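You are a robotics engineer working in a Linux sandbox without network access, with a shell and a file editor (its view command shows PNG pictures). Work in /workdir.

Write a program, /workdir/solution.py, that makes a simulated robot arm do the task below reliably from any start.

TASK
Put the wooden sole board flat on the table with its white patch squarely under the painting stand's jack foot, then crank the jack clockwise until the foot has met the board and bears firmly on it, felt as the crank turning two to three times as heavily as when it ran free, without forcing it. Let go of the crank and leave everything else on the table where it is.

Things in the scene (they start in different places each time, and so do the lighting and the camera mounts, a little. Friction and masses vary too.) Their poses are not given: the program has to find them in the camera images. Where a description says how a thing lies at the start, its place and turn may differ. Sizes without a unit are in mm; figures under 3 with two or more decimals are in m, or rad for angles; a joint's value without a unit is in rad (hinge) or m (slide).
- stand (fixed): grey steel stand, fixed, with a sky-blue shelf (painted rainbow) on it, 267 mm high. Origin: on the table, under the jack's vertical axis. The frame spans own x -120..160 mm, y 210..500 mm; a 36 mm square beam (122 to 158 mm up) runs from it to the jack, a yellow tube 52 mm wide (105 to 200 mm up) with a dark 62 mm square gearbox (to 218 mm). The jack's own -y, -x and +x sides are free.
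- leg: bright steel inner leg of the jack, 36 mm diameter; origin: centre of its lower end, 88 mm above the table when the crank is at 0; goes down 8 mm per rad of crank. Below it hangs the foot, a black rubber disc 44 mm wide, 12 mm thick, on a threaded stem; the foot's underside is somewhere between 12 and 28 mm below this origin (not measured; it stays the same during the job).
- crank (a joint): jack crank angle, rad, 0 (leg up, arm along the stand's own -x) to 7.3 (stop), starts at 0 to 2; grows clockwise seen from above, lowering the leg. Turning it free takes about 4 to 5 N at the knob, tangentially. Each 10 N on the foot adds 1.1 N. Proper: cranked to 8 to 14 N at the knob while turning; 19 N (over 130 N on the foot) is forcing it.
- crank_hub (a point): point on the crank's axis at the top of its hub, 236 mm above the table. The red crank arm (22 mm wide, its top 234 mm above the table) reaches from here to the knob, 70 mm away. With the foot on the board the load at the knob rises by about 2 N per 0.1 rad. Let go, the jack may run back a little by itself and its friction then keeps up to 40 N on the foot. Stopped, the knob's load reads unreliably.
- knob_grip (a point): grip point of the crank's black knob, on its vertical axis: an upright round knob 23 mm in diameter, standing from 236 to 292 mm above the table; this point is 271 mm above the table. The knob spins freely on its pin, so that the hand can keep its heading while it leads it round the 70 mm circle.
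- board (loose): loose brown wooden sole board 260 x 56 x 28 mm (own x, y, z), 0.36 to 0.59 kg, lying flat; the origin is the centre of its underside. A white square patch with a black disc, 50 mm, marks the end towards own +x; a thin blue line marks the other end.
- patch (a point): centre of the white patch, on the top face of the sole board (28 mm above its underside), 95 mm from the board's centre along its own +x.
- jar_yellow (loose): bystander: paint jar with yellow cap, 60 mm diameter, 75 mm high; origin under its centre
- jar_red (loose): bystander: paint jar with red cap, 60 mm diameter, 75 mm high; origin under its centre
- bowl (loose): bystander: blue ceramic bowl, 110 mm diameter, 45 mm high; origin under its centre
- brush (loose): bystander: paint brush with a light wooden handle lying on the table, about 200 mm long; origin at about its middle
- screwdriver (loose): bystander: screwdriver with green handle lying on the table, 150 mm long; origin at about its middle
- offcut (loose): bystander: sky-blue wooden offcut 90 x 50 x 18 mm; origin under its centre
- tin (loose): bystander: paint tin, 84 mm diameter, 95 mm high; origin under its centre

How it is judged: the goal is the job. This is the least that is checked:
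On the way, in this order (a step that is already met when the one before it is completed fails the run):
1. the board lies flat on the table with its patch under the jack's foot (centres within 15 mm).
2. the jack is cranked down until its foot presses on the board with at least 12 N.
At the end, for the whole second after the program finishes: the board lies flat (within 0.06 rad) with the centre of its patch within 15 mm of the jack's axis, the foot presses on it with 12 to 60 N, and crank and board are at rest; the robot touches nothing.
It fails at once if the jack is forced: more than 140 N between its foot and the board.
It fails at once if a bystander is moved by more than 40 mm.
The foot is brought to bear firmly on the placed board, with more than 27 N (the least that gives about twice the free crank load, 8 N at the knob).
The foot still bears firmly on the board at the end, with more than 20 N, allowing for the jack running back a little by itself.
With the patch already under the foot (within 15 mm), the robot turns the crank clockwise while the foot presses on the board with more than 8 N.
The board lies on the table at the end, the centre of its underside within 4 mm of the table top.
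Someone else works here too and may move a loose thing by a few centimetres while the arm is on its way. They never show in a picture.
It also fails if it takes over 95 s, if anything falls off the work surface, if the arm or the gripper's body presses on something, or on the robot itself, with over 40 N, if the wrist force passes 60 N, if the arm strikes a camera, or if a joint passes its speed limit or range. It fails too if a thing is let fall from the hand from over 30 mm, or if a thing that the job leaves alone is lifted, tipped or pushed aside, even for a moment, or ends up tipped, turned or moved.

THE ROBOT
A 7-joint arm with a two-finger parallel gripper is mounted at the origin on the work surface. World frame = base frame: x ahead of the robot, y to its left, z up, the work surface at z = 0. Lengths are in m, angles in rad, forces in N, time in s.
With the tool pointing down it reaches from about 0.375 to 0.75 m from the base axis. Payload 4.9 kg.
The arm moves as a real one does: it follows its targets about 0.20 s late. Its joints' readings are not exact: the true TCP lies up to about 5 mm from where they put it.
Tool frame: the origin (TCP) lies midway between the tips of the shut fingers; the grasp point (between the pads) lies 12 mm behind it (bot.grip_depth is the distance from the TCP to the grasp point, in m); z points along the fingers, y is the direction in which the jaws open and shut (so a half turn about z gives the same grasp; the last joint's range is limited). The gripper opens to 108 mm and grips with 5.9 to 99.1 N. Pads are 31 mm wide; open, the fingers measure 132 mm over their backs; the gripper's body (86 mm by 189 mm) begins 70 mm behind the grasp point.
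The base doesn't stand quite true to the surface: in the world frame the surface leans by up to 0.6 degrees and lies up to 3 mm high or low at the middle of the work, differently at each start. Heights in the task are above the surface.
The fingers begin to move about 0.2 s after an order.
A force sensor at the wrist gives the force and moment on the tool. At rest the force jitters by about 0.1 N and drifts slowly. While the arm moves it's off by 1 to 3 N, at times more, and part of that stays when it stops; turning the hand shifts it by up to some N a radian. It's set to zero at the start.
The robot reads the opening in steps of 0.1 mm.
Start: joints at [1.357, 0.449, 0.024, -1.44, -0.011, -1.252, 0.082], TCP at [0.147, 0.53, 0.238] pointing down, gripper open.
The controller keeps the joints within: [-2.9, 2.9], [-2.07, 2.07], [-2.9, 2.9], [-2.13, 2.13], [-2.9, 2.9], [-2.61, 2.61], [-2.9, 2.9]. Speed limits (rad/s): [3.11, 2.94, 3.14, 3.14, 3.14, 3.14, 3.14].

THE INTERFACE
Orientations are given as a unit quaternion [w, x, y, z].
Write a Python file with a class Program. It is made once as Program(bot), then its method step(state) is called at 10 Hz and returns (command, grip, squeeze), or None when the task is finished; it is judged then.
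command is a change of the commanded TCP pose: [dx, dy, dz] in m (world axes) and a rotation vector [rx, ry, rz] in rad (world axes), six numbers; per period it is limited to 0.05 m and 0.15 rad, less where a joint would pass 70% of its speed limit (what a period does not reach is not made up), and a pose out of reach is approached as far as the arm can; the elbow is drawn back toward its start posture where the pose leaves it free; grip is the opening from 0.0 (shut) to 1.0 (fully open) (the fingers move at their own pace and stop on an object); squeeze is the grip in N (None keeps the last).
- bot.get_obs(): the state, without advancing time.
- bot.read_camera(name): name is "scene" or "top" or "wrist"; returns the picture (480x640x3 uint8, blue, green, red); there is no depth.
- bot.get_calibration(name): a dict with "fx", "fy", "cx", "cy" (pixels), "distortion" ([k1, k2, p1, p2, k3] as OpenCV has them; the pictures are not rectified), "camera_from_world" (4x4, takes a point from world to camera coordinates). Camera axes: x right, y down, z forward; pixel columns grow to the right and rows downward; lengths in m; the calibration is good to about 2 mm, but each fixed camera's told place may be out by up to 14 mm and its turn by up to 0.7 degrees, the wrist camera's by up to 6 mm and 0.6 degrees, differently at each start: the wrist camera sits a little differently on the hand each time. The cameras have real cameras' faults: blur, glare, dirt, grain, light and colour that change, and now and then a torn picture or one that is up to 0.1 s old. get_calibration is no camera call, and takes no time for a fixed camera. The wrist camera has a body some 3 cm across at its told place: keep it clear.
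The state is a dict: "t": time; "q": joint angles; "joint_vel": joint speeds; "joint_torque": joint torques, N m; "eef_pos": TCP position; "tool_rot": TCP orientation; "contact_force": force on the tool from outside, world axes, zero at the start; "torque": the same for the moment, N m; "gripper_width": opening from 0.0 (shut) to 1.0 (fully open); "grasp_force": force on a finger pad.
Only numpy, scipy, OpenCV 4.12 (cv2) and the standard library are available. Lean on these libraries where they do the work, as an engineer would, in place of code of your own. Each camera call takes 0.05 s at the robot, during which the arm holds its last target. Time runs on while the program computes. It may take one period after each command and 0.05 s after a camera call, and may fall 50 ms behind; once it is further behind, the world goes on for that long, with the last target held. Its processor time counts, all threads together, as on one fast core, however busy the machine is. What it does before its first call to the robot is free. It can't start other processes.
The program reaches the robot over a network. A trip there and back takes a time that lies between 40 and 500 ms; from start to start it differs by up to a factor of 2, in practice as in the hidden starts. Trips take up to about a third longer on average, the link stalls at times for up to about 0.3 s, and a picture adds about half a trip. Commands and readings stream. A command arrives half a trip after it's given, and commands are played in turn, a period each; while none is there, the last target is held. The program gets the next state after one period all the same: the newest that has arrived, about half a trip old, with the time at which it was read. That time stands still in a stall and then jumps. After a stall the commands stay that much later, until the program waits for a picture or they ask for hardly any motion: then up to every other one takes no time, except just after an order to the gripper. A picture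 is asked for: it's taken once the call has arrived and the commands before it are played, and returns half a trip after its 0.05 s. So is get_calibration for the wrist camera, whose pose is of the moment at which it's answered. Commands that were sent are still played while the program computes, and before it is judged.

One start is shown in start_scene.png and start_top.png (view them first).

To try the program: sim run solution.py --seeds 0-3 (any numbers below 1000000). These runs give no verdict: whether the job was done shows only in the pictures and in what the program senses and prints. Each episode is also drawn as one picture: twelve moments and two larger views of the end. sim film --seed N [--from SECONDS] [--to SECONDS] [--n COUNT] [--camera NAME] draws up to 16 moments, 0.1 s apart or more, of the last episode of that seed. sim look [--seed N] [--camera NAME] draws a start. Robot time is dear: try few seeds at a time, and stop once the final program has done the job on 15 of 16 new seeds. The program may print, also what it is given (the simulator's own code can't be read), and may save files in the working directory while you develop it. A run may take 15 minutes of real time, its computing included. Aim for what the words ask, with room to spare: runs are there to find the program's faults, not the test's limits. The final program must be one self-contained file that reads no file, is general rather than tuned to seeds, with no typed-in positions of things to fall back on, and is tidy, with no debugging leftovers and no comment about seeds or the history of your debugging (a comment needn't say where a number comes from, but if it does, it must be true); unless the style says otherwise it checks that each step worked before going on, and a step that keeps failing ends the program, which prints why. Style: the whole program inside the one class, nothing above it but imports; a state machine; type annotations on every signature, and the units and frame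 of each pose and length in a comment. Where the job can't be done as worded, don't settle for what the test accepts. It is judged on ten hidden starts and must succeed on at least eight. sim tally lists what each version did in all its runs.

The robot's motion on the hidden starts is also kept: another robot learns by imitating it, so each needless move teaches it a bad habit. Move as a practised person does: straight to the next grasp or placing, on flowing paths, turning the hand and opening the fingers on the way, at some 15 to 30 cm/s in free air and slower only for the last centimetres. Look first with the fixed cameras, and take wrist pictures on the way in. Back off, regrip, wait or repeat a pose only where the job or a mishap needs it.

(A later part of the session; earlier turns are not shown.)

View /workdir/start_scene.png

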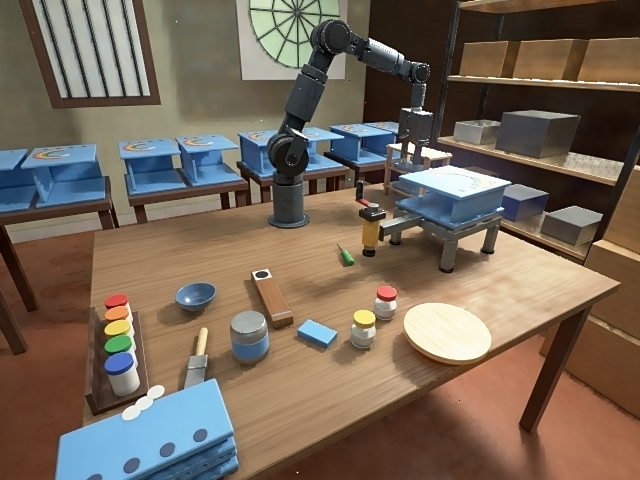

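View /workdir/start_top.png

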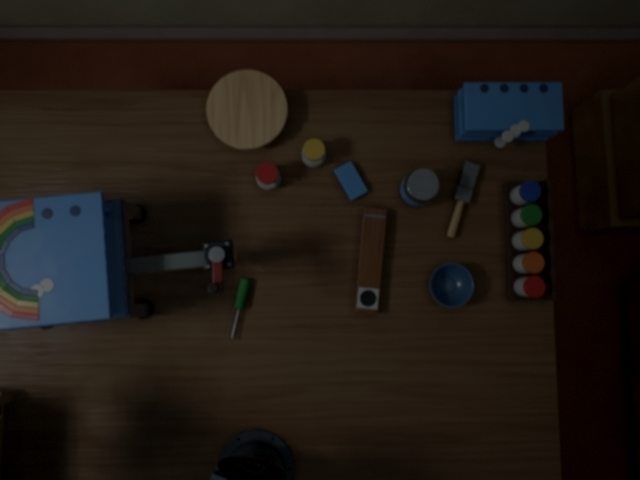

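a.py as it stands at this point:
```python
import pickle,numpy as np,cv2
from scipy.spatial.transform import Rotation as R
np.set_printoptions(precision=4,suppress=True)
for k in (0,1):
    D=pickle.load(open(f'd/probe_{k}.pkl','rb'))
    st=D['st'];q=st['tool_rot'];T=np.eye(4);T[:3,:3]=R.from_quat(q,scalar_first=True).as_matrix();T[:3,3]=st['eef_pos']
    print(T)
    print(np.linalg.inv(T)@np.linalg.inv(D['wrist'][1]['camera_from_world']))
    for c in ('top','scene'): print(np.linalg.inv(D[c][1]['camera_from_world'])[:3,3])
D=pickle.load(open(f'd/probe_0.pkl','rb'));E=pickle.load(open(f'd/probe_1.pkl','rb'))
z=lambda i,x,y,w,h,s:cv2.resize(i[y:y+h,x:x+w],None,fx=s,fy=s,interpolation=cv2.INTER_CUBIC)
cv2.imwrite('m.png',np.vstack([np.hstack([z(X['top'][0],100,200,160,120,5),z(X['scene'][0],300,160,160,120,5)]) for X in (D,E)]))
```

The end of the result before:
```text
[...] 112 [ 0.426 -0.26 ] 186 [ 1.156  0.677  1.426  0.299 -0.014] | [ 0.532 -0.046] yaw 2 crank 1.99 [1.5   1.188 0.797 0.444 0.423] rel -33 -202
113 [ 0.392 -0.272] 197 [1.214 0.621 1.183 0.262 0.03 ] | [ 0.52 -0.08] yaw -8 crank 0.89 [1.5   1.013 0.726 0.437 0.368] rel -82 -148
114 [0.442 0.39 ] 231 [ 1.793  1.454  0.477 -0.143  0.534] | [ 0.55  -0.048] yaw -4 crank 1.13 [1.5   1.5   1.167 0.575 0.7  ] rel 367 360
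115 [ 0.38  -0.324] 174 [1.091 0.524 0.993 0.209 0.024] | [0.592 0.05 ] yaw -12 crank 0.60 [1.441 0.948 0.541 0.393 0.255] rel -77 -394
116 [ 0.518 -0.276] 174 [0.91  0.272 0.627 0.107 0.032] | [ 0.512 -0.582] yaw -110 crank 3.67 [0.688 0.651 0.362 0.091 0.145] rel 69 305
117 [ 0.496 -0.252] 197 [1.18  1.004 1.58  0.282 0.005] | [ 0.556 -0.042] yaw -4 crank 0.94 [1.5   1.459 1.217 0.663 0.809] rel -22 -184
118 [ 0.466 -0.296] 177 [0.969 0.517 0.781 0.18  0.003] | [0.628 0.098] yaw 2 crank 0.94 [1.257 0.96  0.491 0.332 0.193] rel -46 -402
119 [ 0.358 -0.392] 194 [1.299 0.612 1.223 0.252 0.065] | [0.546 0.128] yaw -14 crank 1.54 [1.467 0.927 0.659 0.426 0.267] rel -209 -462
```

```bash
cd /workdir; S="11 76 78 90 116 54"; for s in $S; do p=$(sim look --seed $s --camera scene | awk '{print $2}'); mv $p L/scene_$s.png; done
python3 -c "
import cv2,numpy as np
S='$S'.split()
r=[np.hstack([cv2.resize(cv2.imread(f'L/top_{i}.png')[100:340,120:440],None,fx=1.5,fy=1.5),cv2.resize(cv2.imread(f'L/scene_{i}.png')[90:330,200:520],None,fx=1.5,fy=1.5)]) for i in S]
cv2.imwrite('m.png',np.vstack([np.hstack(r[j:j+2]) for j in (0,2,4)]))"
```

View /workdir/m.png

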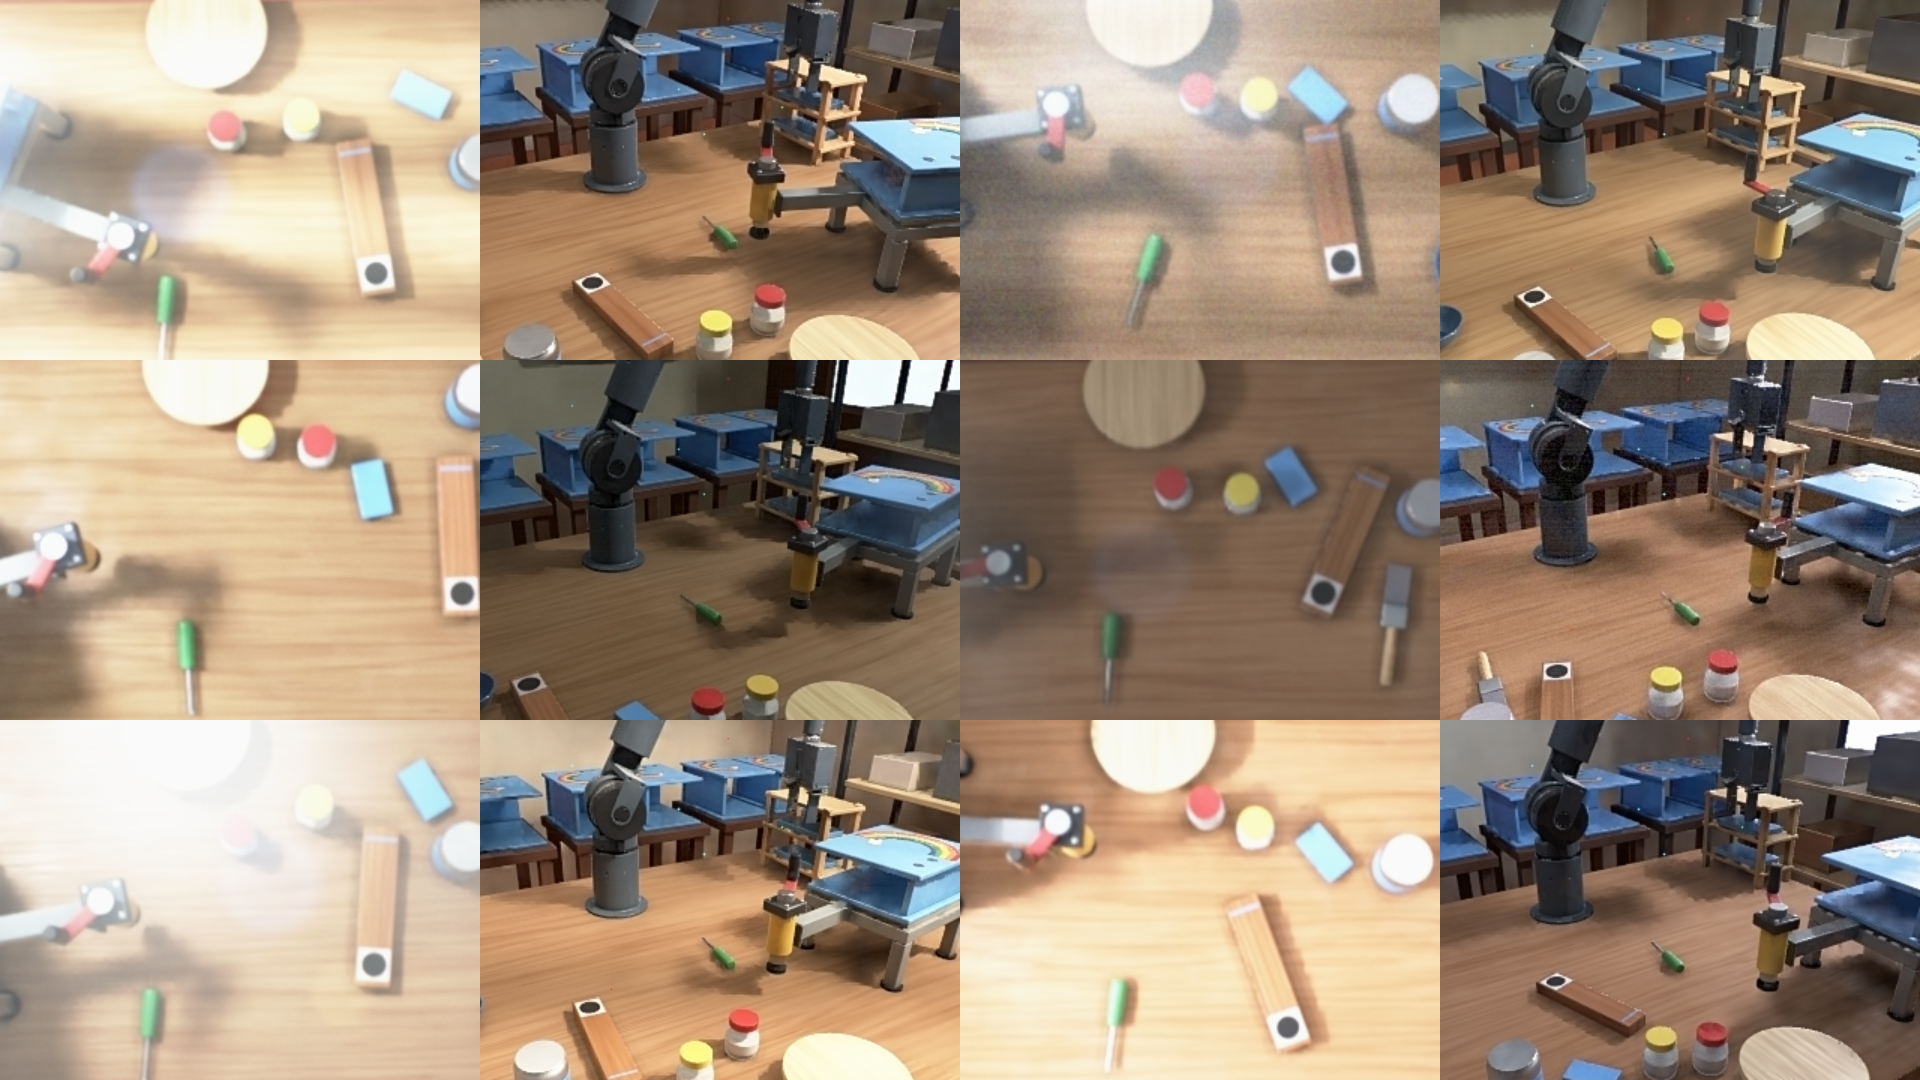

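```bash
cd /workdir; cat coarse.py | sed '/^if __name__/,$d' > p2.py; cat >> p2.py <<'E'
import os
from scipy.spatial.transform import Rotation as R
class Program:
    def __init__(s,bot):
        s.bot=bot; s.g=s.run(); s.log=[]; s.pics=[]; s.grip=1.0
    def step(s,st):
        s.st=st
        if not s.log:
            M=R.from_quat(st['tool_rot'],scalar_first=True).as_matrix(); s.cmd=np.r_[st['eef_pos'],np.arctan2(M[1,0],M[0,0])]
        s.log.append((st,s.cmd.copy()))
        try: p=next(s.g)
        except StopIteration:
            pickle.dump((s.log,s.pics),open('d/look_%d.pkl'%len([f for f in os.listdir('d') if f.startswith('look')]),'wb')); return None
        d=p-s.cmd; s.cmd=p.copy()
        return np.r_[d[:3],0,0,d[3]],s.grip,None
    def go(s,p,v=.25):
        a=s.cmd.copy();p=np.array(p);n=int(max(np.linalg.norm(p[:3]-a[:3])/v,abs(p[3]-a[3])/1.)*15)+3
        for i in range(1,n+1):
            u=i/n; yield a+(p-a)*(3*u*u-2*u**3)
    def pic(s,c):
        im=s.bot.read_camera(c);cal=s.bot.get_calibration(c);s.pics.append((c,im,cal,s.bot.get_obs()));return im,cal
    def wait(s,n):
        for i in range(n): yield s.cmd
    def run(s):
        s.pic('wrist');s.pic('scene');im,cal=s.pic('top')
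        B,J=detect(im,proj(cal));b=B[0];j=J[0];print(b,j)
        yield from s.go(s.cmd+[0,0,.1,0])
        h=.3
        yield from s.go([j[1][0]-.1*np.cos(h),j[1][1]-.1*np.sin(h)-.03,.34,h])
        s.pic('wrist');yield from s.wait(3);s.pic('wrist')
        h=b[2]-np.pi;u=np.array([np.cos(h),np.sin(h)])
        yield from s.go([*(b[1]+.05*u),.3,h])
        yield from s.go([*(b[1]+.05*u),.15,h])
        yield from s.wait(3);s.pic('wrist');s.pic('scene')
        yield from s.go([*(b[1]+.11*u),.06,h])
        yield from s.wait(5);s.pic('wrist');s.pic('scene');s.pic('top')
E
sim run p2.py --seeds 0-3
cat > a.py <<'E'
import pickle,numpy as np,cv2
np.set_printoptions(precision=4,suppress=True,linewidth=150)
rows=[]
for k in range(4):
    log,pics=pickle.load(open(f'd/look_{k}.pkl','rb'))
    rows.append(np.hstack([pics[i][1] for i in (4,5,7)]))
    if k==0:
        for st,c in log: print('%.2f'%st['t'],st['eef_pos']-c[:3],st['contact_force'].round(1),st['q'][6].round(2))
cv2.imwrite('m.png',np.vstack(rows))
E
python3 a.py
```

View /workdir/m.png

```text
seed 0: ran (13.16 s, 0.09 s of it while the program computed)
  peaks (forces smoothed over 0.04 s; joint_speed as a share of its limit): {'wrist_N': 0.8, 'joint_speed': 0.2}
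  printed:
    (np.float32(1.2174543), array([ 0.392, -0.318]), np.float64(3.612831551628262), np.float32(1.1302395), np.float32(0.23935485), np.float32(0.046248212)) (np.float32(1.4869189), array([0.522, 0.072]), np.float64(1.1780972450961724), np.float64(5.942846103040692), np.float32(0.41999465), np.float32(0.39345947), np.float32(0.3473887))
seed 1: ran (13.62 s, 0.09 s of it while the program computed)
  peaks (forces smoothed over 0.04 s; joint_speed as a share of its limit): {'wrist_N': 0.71, 'joint_speed': 0.19}
  printed:
    (np.float32(1.1066141), array([ 0.462, -0.3  ]), np.float64(3.0106929596902186), np.float32(1.4876854), np.float32(0.20750128), np.float32(0.030537188)) (1.5000000000000002, array([0.448, 0.172]), np.float64(2.8012534494508987), np.float64(0.15707963267948966), np.float32(0.64602137), np.float32(0.42175838), np.float32(0.5486251))
seed 2: ran (13.86 s, 0.09 s of it while the program computed)
  peaks (forces smoothed over 0.04 s; joint_speed as a share of its limit): {'wrist_N': 0.96, 'joint_speed': 0.17}; upsets: ['board was moved 19 mm at 9.6 s']
  printed:
    (np.float32(1.2009774), array([ 0.44 , -0.344]), np.float64(3.193952531149623), np.float32(1.5575087), np.float32(0.24508017), np.float32(0.036939025)) (1.5000000000000002, array([ 0.444, -0.028]), np.float64(1.4660765716752369), np.float64(5.811946409141117), np.float32(0.7598756), np.float32(0.65903103), np.float32(0.46838433))
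seed 3: ran (13.75 s, 0.09 s of it while the program computed)
  peaks (forces smoothed over 0.04 s; joint_speed as a share of its limit): {'wrist_N': 0.81, 'joint_speed': 0.17}; upsets: ['board was moved 25 mm at 8.8 s']
  printed:
    (np.float32(1.0656143), array([ 0.482, -0.306]), np.float64(3.0106929596902186), np.float32(1.1933537), np.float32(0.21215254), np.float32(0.013769761)) (1.5000000000000002, array([ 0.606, -0.076]), np.float64(2.9059732045705586), np.float64(6.230825429619756), np.float32(0.7524436), np.float32(0.40570655), np.float32(0.42647874))
seed 0 drawn, picture: /workdir/pics/film_6_0.png
seed 1 drawn, picture: /workdir/pics/film_6_1.png
seed 2 drawn, picture: /workdir/pics/film_6_2.png
seed 3 drawn, picture: /workdir/pics/film_6_3.png
4 run
0.00 [0. 0. 0.] [0. 0. 0.] 0.08
0.76 [ 0.      0.     -0.0043] [ 0. -0. -0.] 0.08
0.85 [ 0.      0.0001 -0.0155] [-0.1  0.2 -0.3] 0.08
0.94 [-0.     -0.0001 -0.0299] [-0.1 -0.3 -1.2] 0.08
1.05 [-0.0003 -0.0002 -0.0411] [-0.2  0.1 -2. ] 0.08
1.15 [-0.0002  0.0002 -0.0471] [-0.3  0.  -1.1] 0.08
1.25 [-0.0001  0.0006 -0.0477] [-0.4 -0.3  0. ] 0.08
1.36 [-0.0001  0.0006 -0.0417] [-0.3 -0.9  0.3] 0.09
1.45 [-0.      0.0007 -0.031 ] [ 0.7 -0.4  0.2] 0.09
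1.56 [-0.0005  0.0017 -0.0155] [-0.3 -0.7 -0.1] 0.09
1.66 [-0.0018  0.0041 -0.0062] [-0.3  0.4  0.5] 0.09
1.75 [-0.0039  0.0076 -0.0024] [-0.  -0.4  0.5] 0.09
1.85 [-0.0064  0.0118 -0.001 ] [-0.1 -0.5 -0.2] 0.09
1.93 [-0.0091  0.017  -0.0002] [-0.2 -0.3 -0.3] 0.09
2.06 [-0.0107  0.0196  0.0001] [-0.6  0.3 -0.4] 0.09
2.13 [-0.0137  0.0252  0.0002] [-0.5 -0.4 -0.1] 0.09
2.25 [-0.0152  0.028   0.0003] [ 0.1  0.2 -0.1] 0.08
2.36 [-0.0167  0.031   0.0004] [ 0.1  0.5 -0.8] 0.08
2.45 [-0.019   0.0352  0.0004] [-0.5 -0.3 -0.2] 0.08
2.54 [-0.0213  0.0395  0.0004] [-0.6 -0.3  0.1] 0.08
2.65 [-0.0224  0.0416  0.0004] [ 0.4  0.4 -1.4] 0.07
2.76 [-0.0233  0.0433  0.0004] [0.2 0.2 0.3] 0.06
2.84 [-0.0259  0.0483  0.0005] [0.6 0.  0.1] 0.06
2.95 [-0.0265  0.0495  0.0005] [-0.5 -0.4 -0.9] 0.05
3.06 [-0.0269  0.0504  0.0005] [-0.8 -0.7 -0.5] 0.04
3.16 [-0.0279  0.0523  0.0005] [-0.8  0.3 -0.9] 0.03
3.26 [-0.0288  0.054   0.0005] [ 0.5 -0.  -0.4] 0.02
3.35 [-0.0304  0.0571  0.0004] [-0.3 -0.6 -1. ] 0.0
3.46 [-0.0302  0.0569  0.0005] [-0.7  0.1 -0.5] -0.01
3.55 [-0.0316  0.0596  0.0004] [-0.9  1.3 -0.2] -0.03
3.65 [-0.0321  0.0605  0.0004] [ 0.4 -0.6  0.2] -0.05
3.76 [-0.0315  0.0596  0.0004] [ 0.   0.  -0.2] -0.07
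3.84 [-0.0336  0.0634  0.0004] [ 0.1 -0.2 -0.3] -0.1
3.96 [-0.0319  0.0603  0.0004] [-0.  -0.5  0.2] -0.13
4.06 [-0.032   0.0604  0.0004] [ 0.4 -1.3  0.6] -0.16
4.15 [-0.033   0.0619  0.0005] [ 0.6 -0.3 -0.8] -0.18
4.25 [-0.0332  0.0612  0.0004] [ 0.3 -0.9 -0.4] -0.22
4.35 [-0.0329  0.0607  0.0004] [ 0.  -1.1 -0.8] -0.25
4.45 [-0.0323  0.06    0.0004] [-0.8 -0.2  0.4] -0.29
4.56 [-0.0309  0.0573  0.0004] [-0.2  0.3 -0.6] -0.32
4.66 [-0.0303  0.0561  0.0004] [ 0.5 -0.2 -0. ] -0.36
4.75 [-0.0304  0.0563  0.0005] [ 0.4 -0.1 -0.6] -0.39
4.86 [-0.0287  0.053   0.0005] [ 0.1  0.4 -1.3] -0.42
4.95 [-0.0286  0.0527  0.0005] [-1.1  0.1 -0.7] -0.45
5.05 [-0.0275  0.0505  0.0005] [ 0.3 -0.7 -0.8] -0.47
5.15 [-0.0264  0.0476  0.0006] [ 0.2 -0.5 -0.1] -0.5
5.26 [-0.0244  0.0435  0.0006] [ 0.9 -1.3 -0.3] -0.52
5.35 [-0.0237  0.042   0.0006] [ 0.7 -0.3  0. ] -0.53
5.46 [-0.0215  0.0378  0.0006] [ 0.  -0.  -0.1] -0.55
5.56 [-0.0199  0.0346  0.0006] [ 0.9 -0.7 -0.7] -0.56
5.64 [-0.0193  0.0333  0.0006] [ 0.2 -0.7 -0.1] -0.56
5.75 [-0.0168  0.0285  0.0006] [ 0.4 -0.1  0.1] -0.57
5.85 [-0.0147  0.0246  0.0006] [-0.2 -0.6 -0.3] -0.57
5.95 [-0.0125  0.0207  0.0006] [ 0.4 -0.5 -0.4] -0.57
6.06 [-0.0095  0.0165  0.0005] [-0.4 -0.8  0.2] -0.57
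6.16 [-0.0069  0.0124  0.0004] [ 0.  -1.  -0.1] -0.57
6.26 [-0.0044  0.008   0.0003] [ 0.   0.3 -0.1] -0.57
6.63 [-0.0002  0.0005  0.0004] [0.2 0.2 0. ] -0.56
6.74 [-0.      0.0003  0.0004] [-0.1 -0.   0.1] -0.56
6.84 [0.0004 0.0003 0.0002] [-0.2 -0.1 -0.3] -0.56
7.18 [-0.0003  0.003   0.0011] [-0.1 -0.4 -0.3] -0.55
7.30 [-0.0013  0.0111  0.003 ] [-0.2 -0.2 -0.4] -0.55
7.32 [-0.0028  0.0236  0.0058] [-0.3 -0.2 -0.4] -0.55
7.50 [-0.0043  0.0339  0.0084] [ 0.6 -0.5 -0.3] -0.55
7.60 [-0.0058  0.0468  0.0113] [-0.2  0.2  0.1] -0.54
7.69 [-0.0068  0.058   0.014 ] [-0.4 -0.  -0.5] -0.54
7.79 [-0.0075  0.0643  0.0154] [-0.7 -0.8  0.3] -0.53
7.89 [-0.0079  0.0673  0.0158] [-0.5 -0.8  1.1] -0.52
7.99 [-0.0079  0.0669  0.0157] [-1.2 -0.2  0. ] -0.5
8.10 [-0.007   0.0613  0.0144] [ 0.3 -0.4 -0. ] -0.48
8.20 [-0.0062  0.0542  0.0127] [-1.1 -1.  -0.6] -0.47
8.28 [-0.0055  0.0468  0.0109] [-0.5 -0.2  0.2] -0.45
8.40 [-0.0036  0.0303  0.0069] [-0.4 -2.2  0.2] -0.43
8.50 [-0.0021  0.0171  0.0066] [ 0.3 -0.9 -0.2] -0.41
8.60 [-0.0011  0.0079  0.0127] [ 0.3 -0.7 -0.3] -0.4
8.69 [-0.0005  0.0034  0.0237] [ 0.1 -0.7  0. ] -0.39
8.78 [0.0002 0.0015 0.0374] [-0.3 -0.4  0.3] -0.39
8.88 [0.0006 0.0009 0.0492] [ 0.1 -0.9  0.2] -0.38
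8.98 [0.0006 0.0006 0.0577] [ 1.2 -1.1  0.1] -0.38
9.08 [0.0006 0.0005 0.0627] [ 0.4  0.6 -0.2] -0.38
9.19 [0.0006 0.0005 0.0629] [ 0.1 -0.4  0.4] -0.38
9.30 [0.0006 0.0005 0.0593] [-0.3 -0.9  0.5] -0.38
9.39 [0.0006 0.0005 0.055 ] [-0.6 -1.  -0.4] -0.38
9.49 [0.0005 0.0005 0.0455] [ 0.1 -0.6  0.3] -0.38
9.59 [0.0003 0.0007 0.0324] [-0.5 -0.6 -0. ] -0.38
9.69 [0.0001 0.0007 0.0189] [-0.2 -1.  -0.2] -0.38
9.80 [0.     0.0006 0.0085] [-0.3 -0.1 -0.6] -0.38
9.89 [-0.      0.0004  0.0038] [ 0.2 -0.6 -0.7] -0.38
10.50 [-0.0019  0.0003  0.0035] [-0.2 -0.4 -0.2] -0.37
10.57 [-0.0074  0.001   0.0117] [-0.3 -0.3 -0.4] -0.37
10.68 [-0.0143  0.0018  0.0228] [-0.7 -0.5 -0.3] -0.37
10.80 [-0.0195  0.0026  0.0313] [-0.7 -0.1  0.3] -0.36
10.90 [-0.0234  0.003   0.037 ] [-0.8 -0.6  0.1] -0.35
11.00 [-0.0249  0.0033  0.0386] [ 0.5 -0.7 -0.3] -0.35
11.07 [-0.0262  0.0035  0.04  ] [-0.3  0.3 -1.1] -0.34
11.18 [-0.0225  0.0031  0.0338] [ 0.2  0.2 -0.9] -0.33
11.29 [-0.0148  0.0022  0.0216] [-0.3 -0.4 -1.4] -0.32
11.39 [-0.0088  0.0015  0.0122] [ 0.  -0.6 -1. ] -0.31
11.50 [-0.0038  0.0006  0.0055] [ 0.1 -0.3 -0.9] -0.31
11.60 [-0.0015  0.0004  0.0022] [ 0.  -0.4 -0.7] -0.3
11.69 [-0.0006  0.0001  0.0014] [-0.  -0.2 -0.5] -0.3
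11.79 [-0.0001 -0.0001  0.0013] [-0.3 -0.4 -0.4] -0.3
Traceback (most recent call last):
  File "/workdir/a.py", line 5, in <module>
    log,pics=pickle.load(open(f'd/look_{k}.pkl','rb'))
             ~~~~~~~~~~~^^^^^^^^^^^^^^^^^^^^^^^^^^^^^^
_pickle.UnpicklingError: invalid load key, '\xff'.
```

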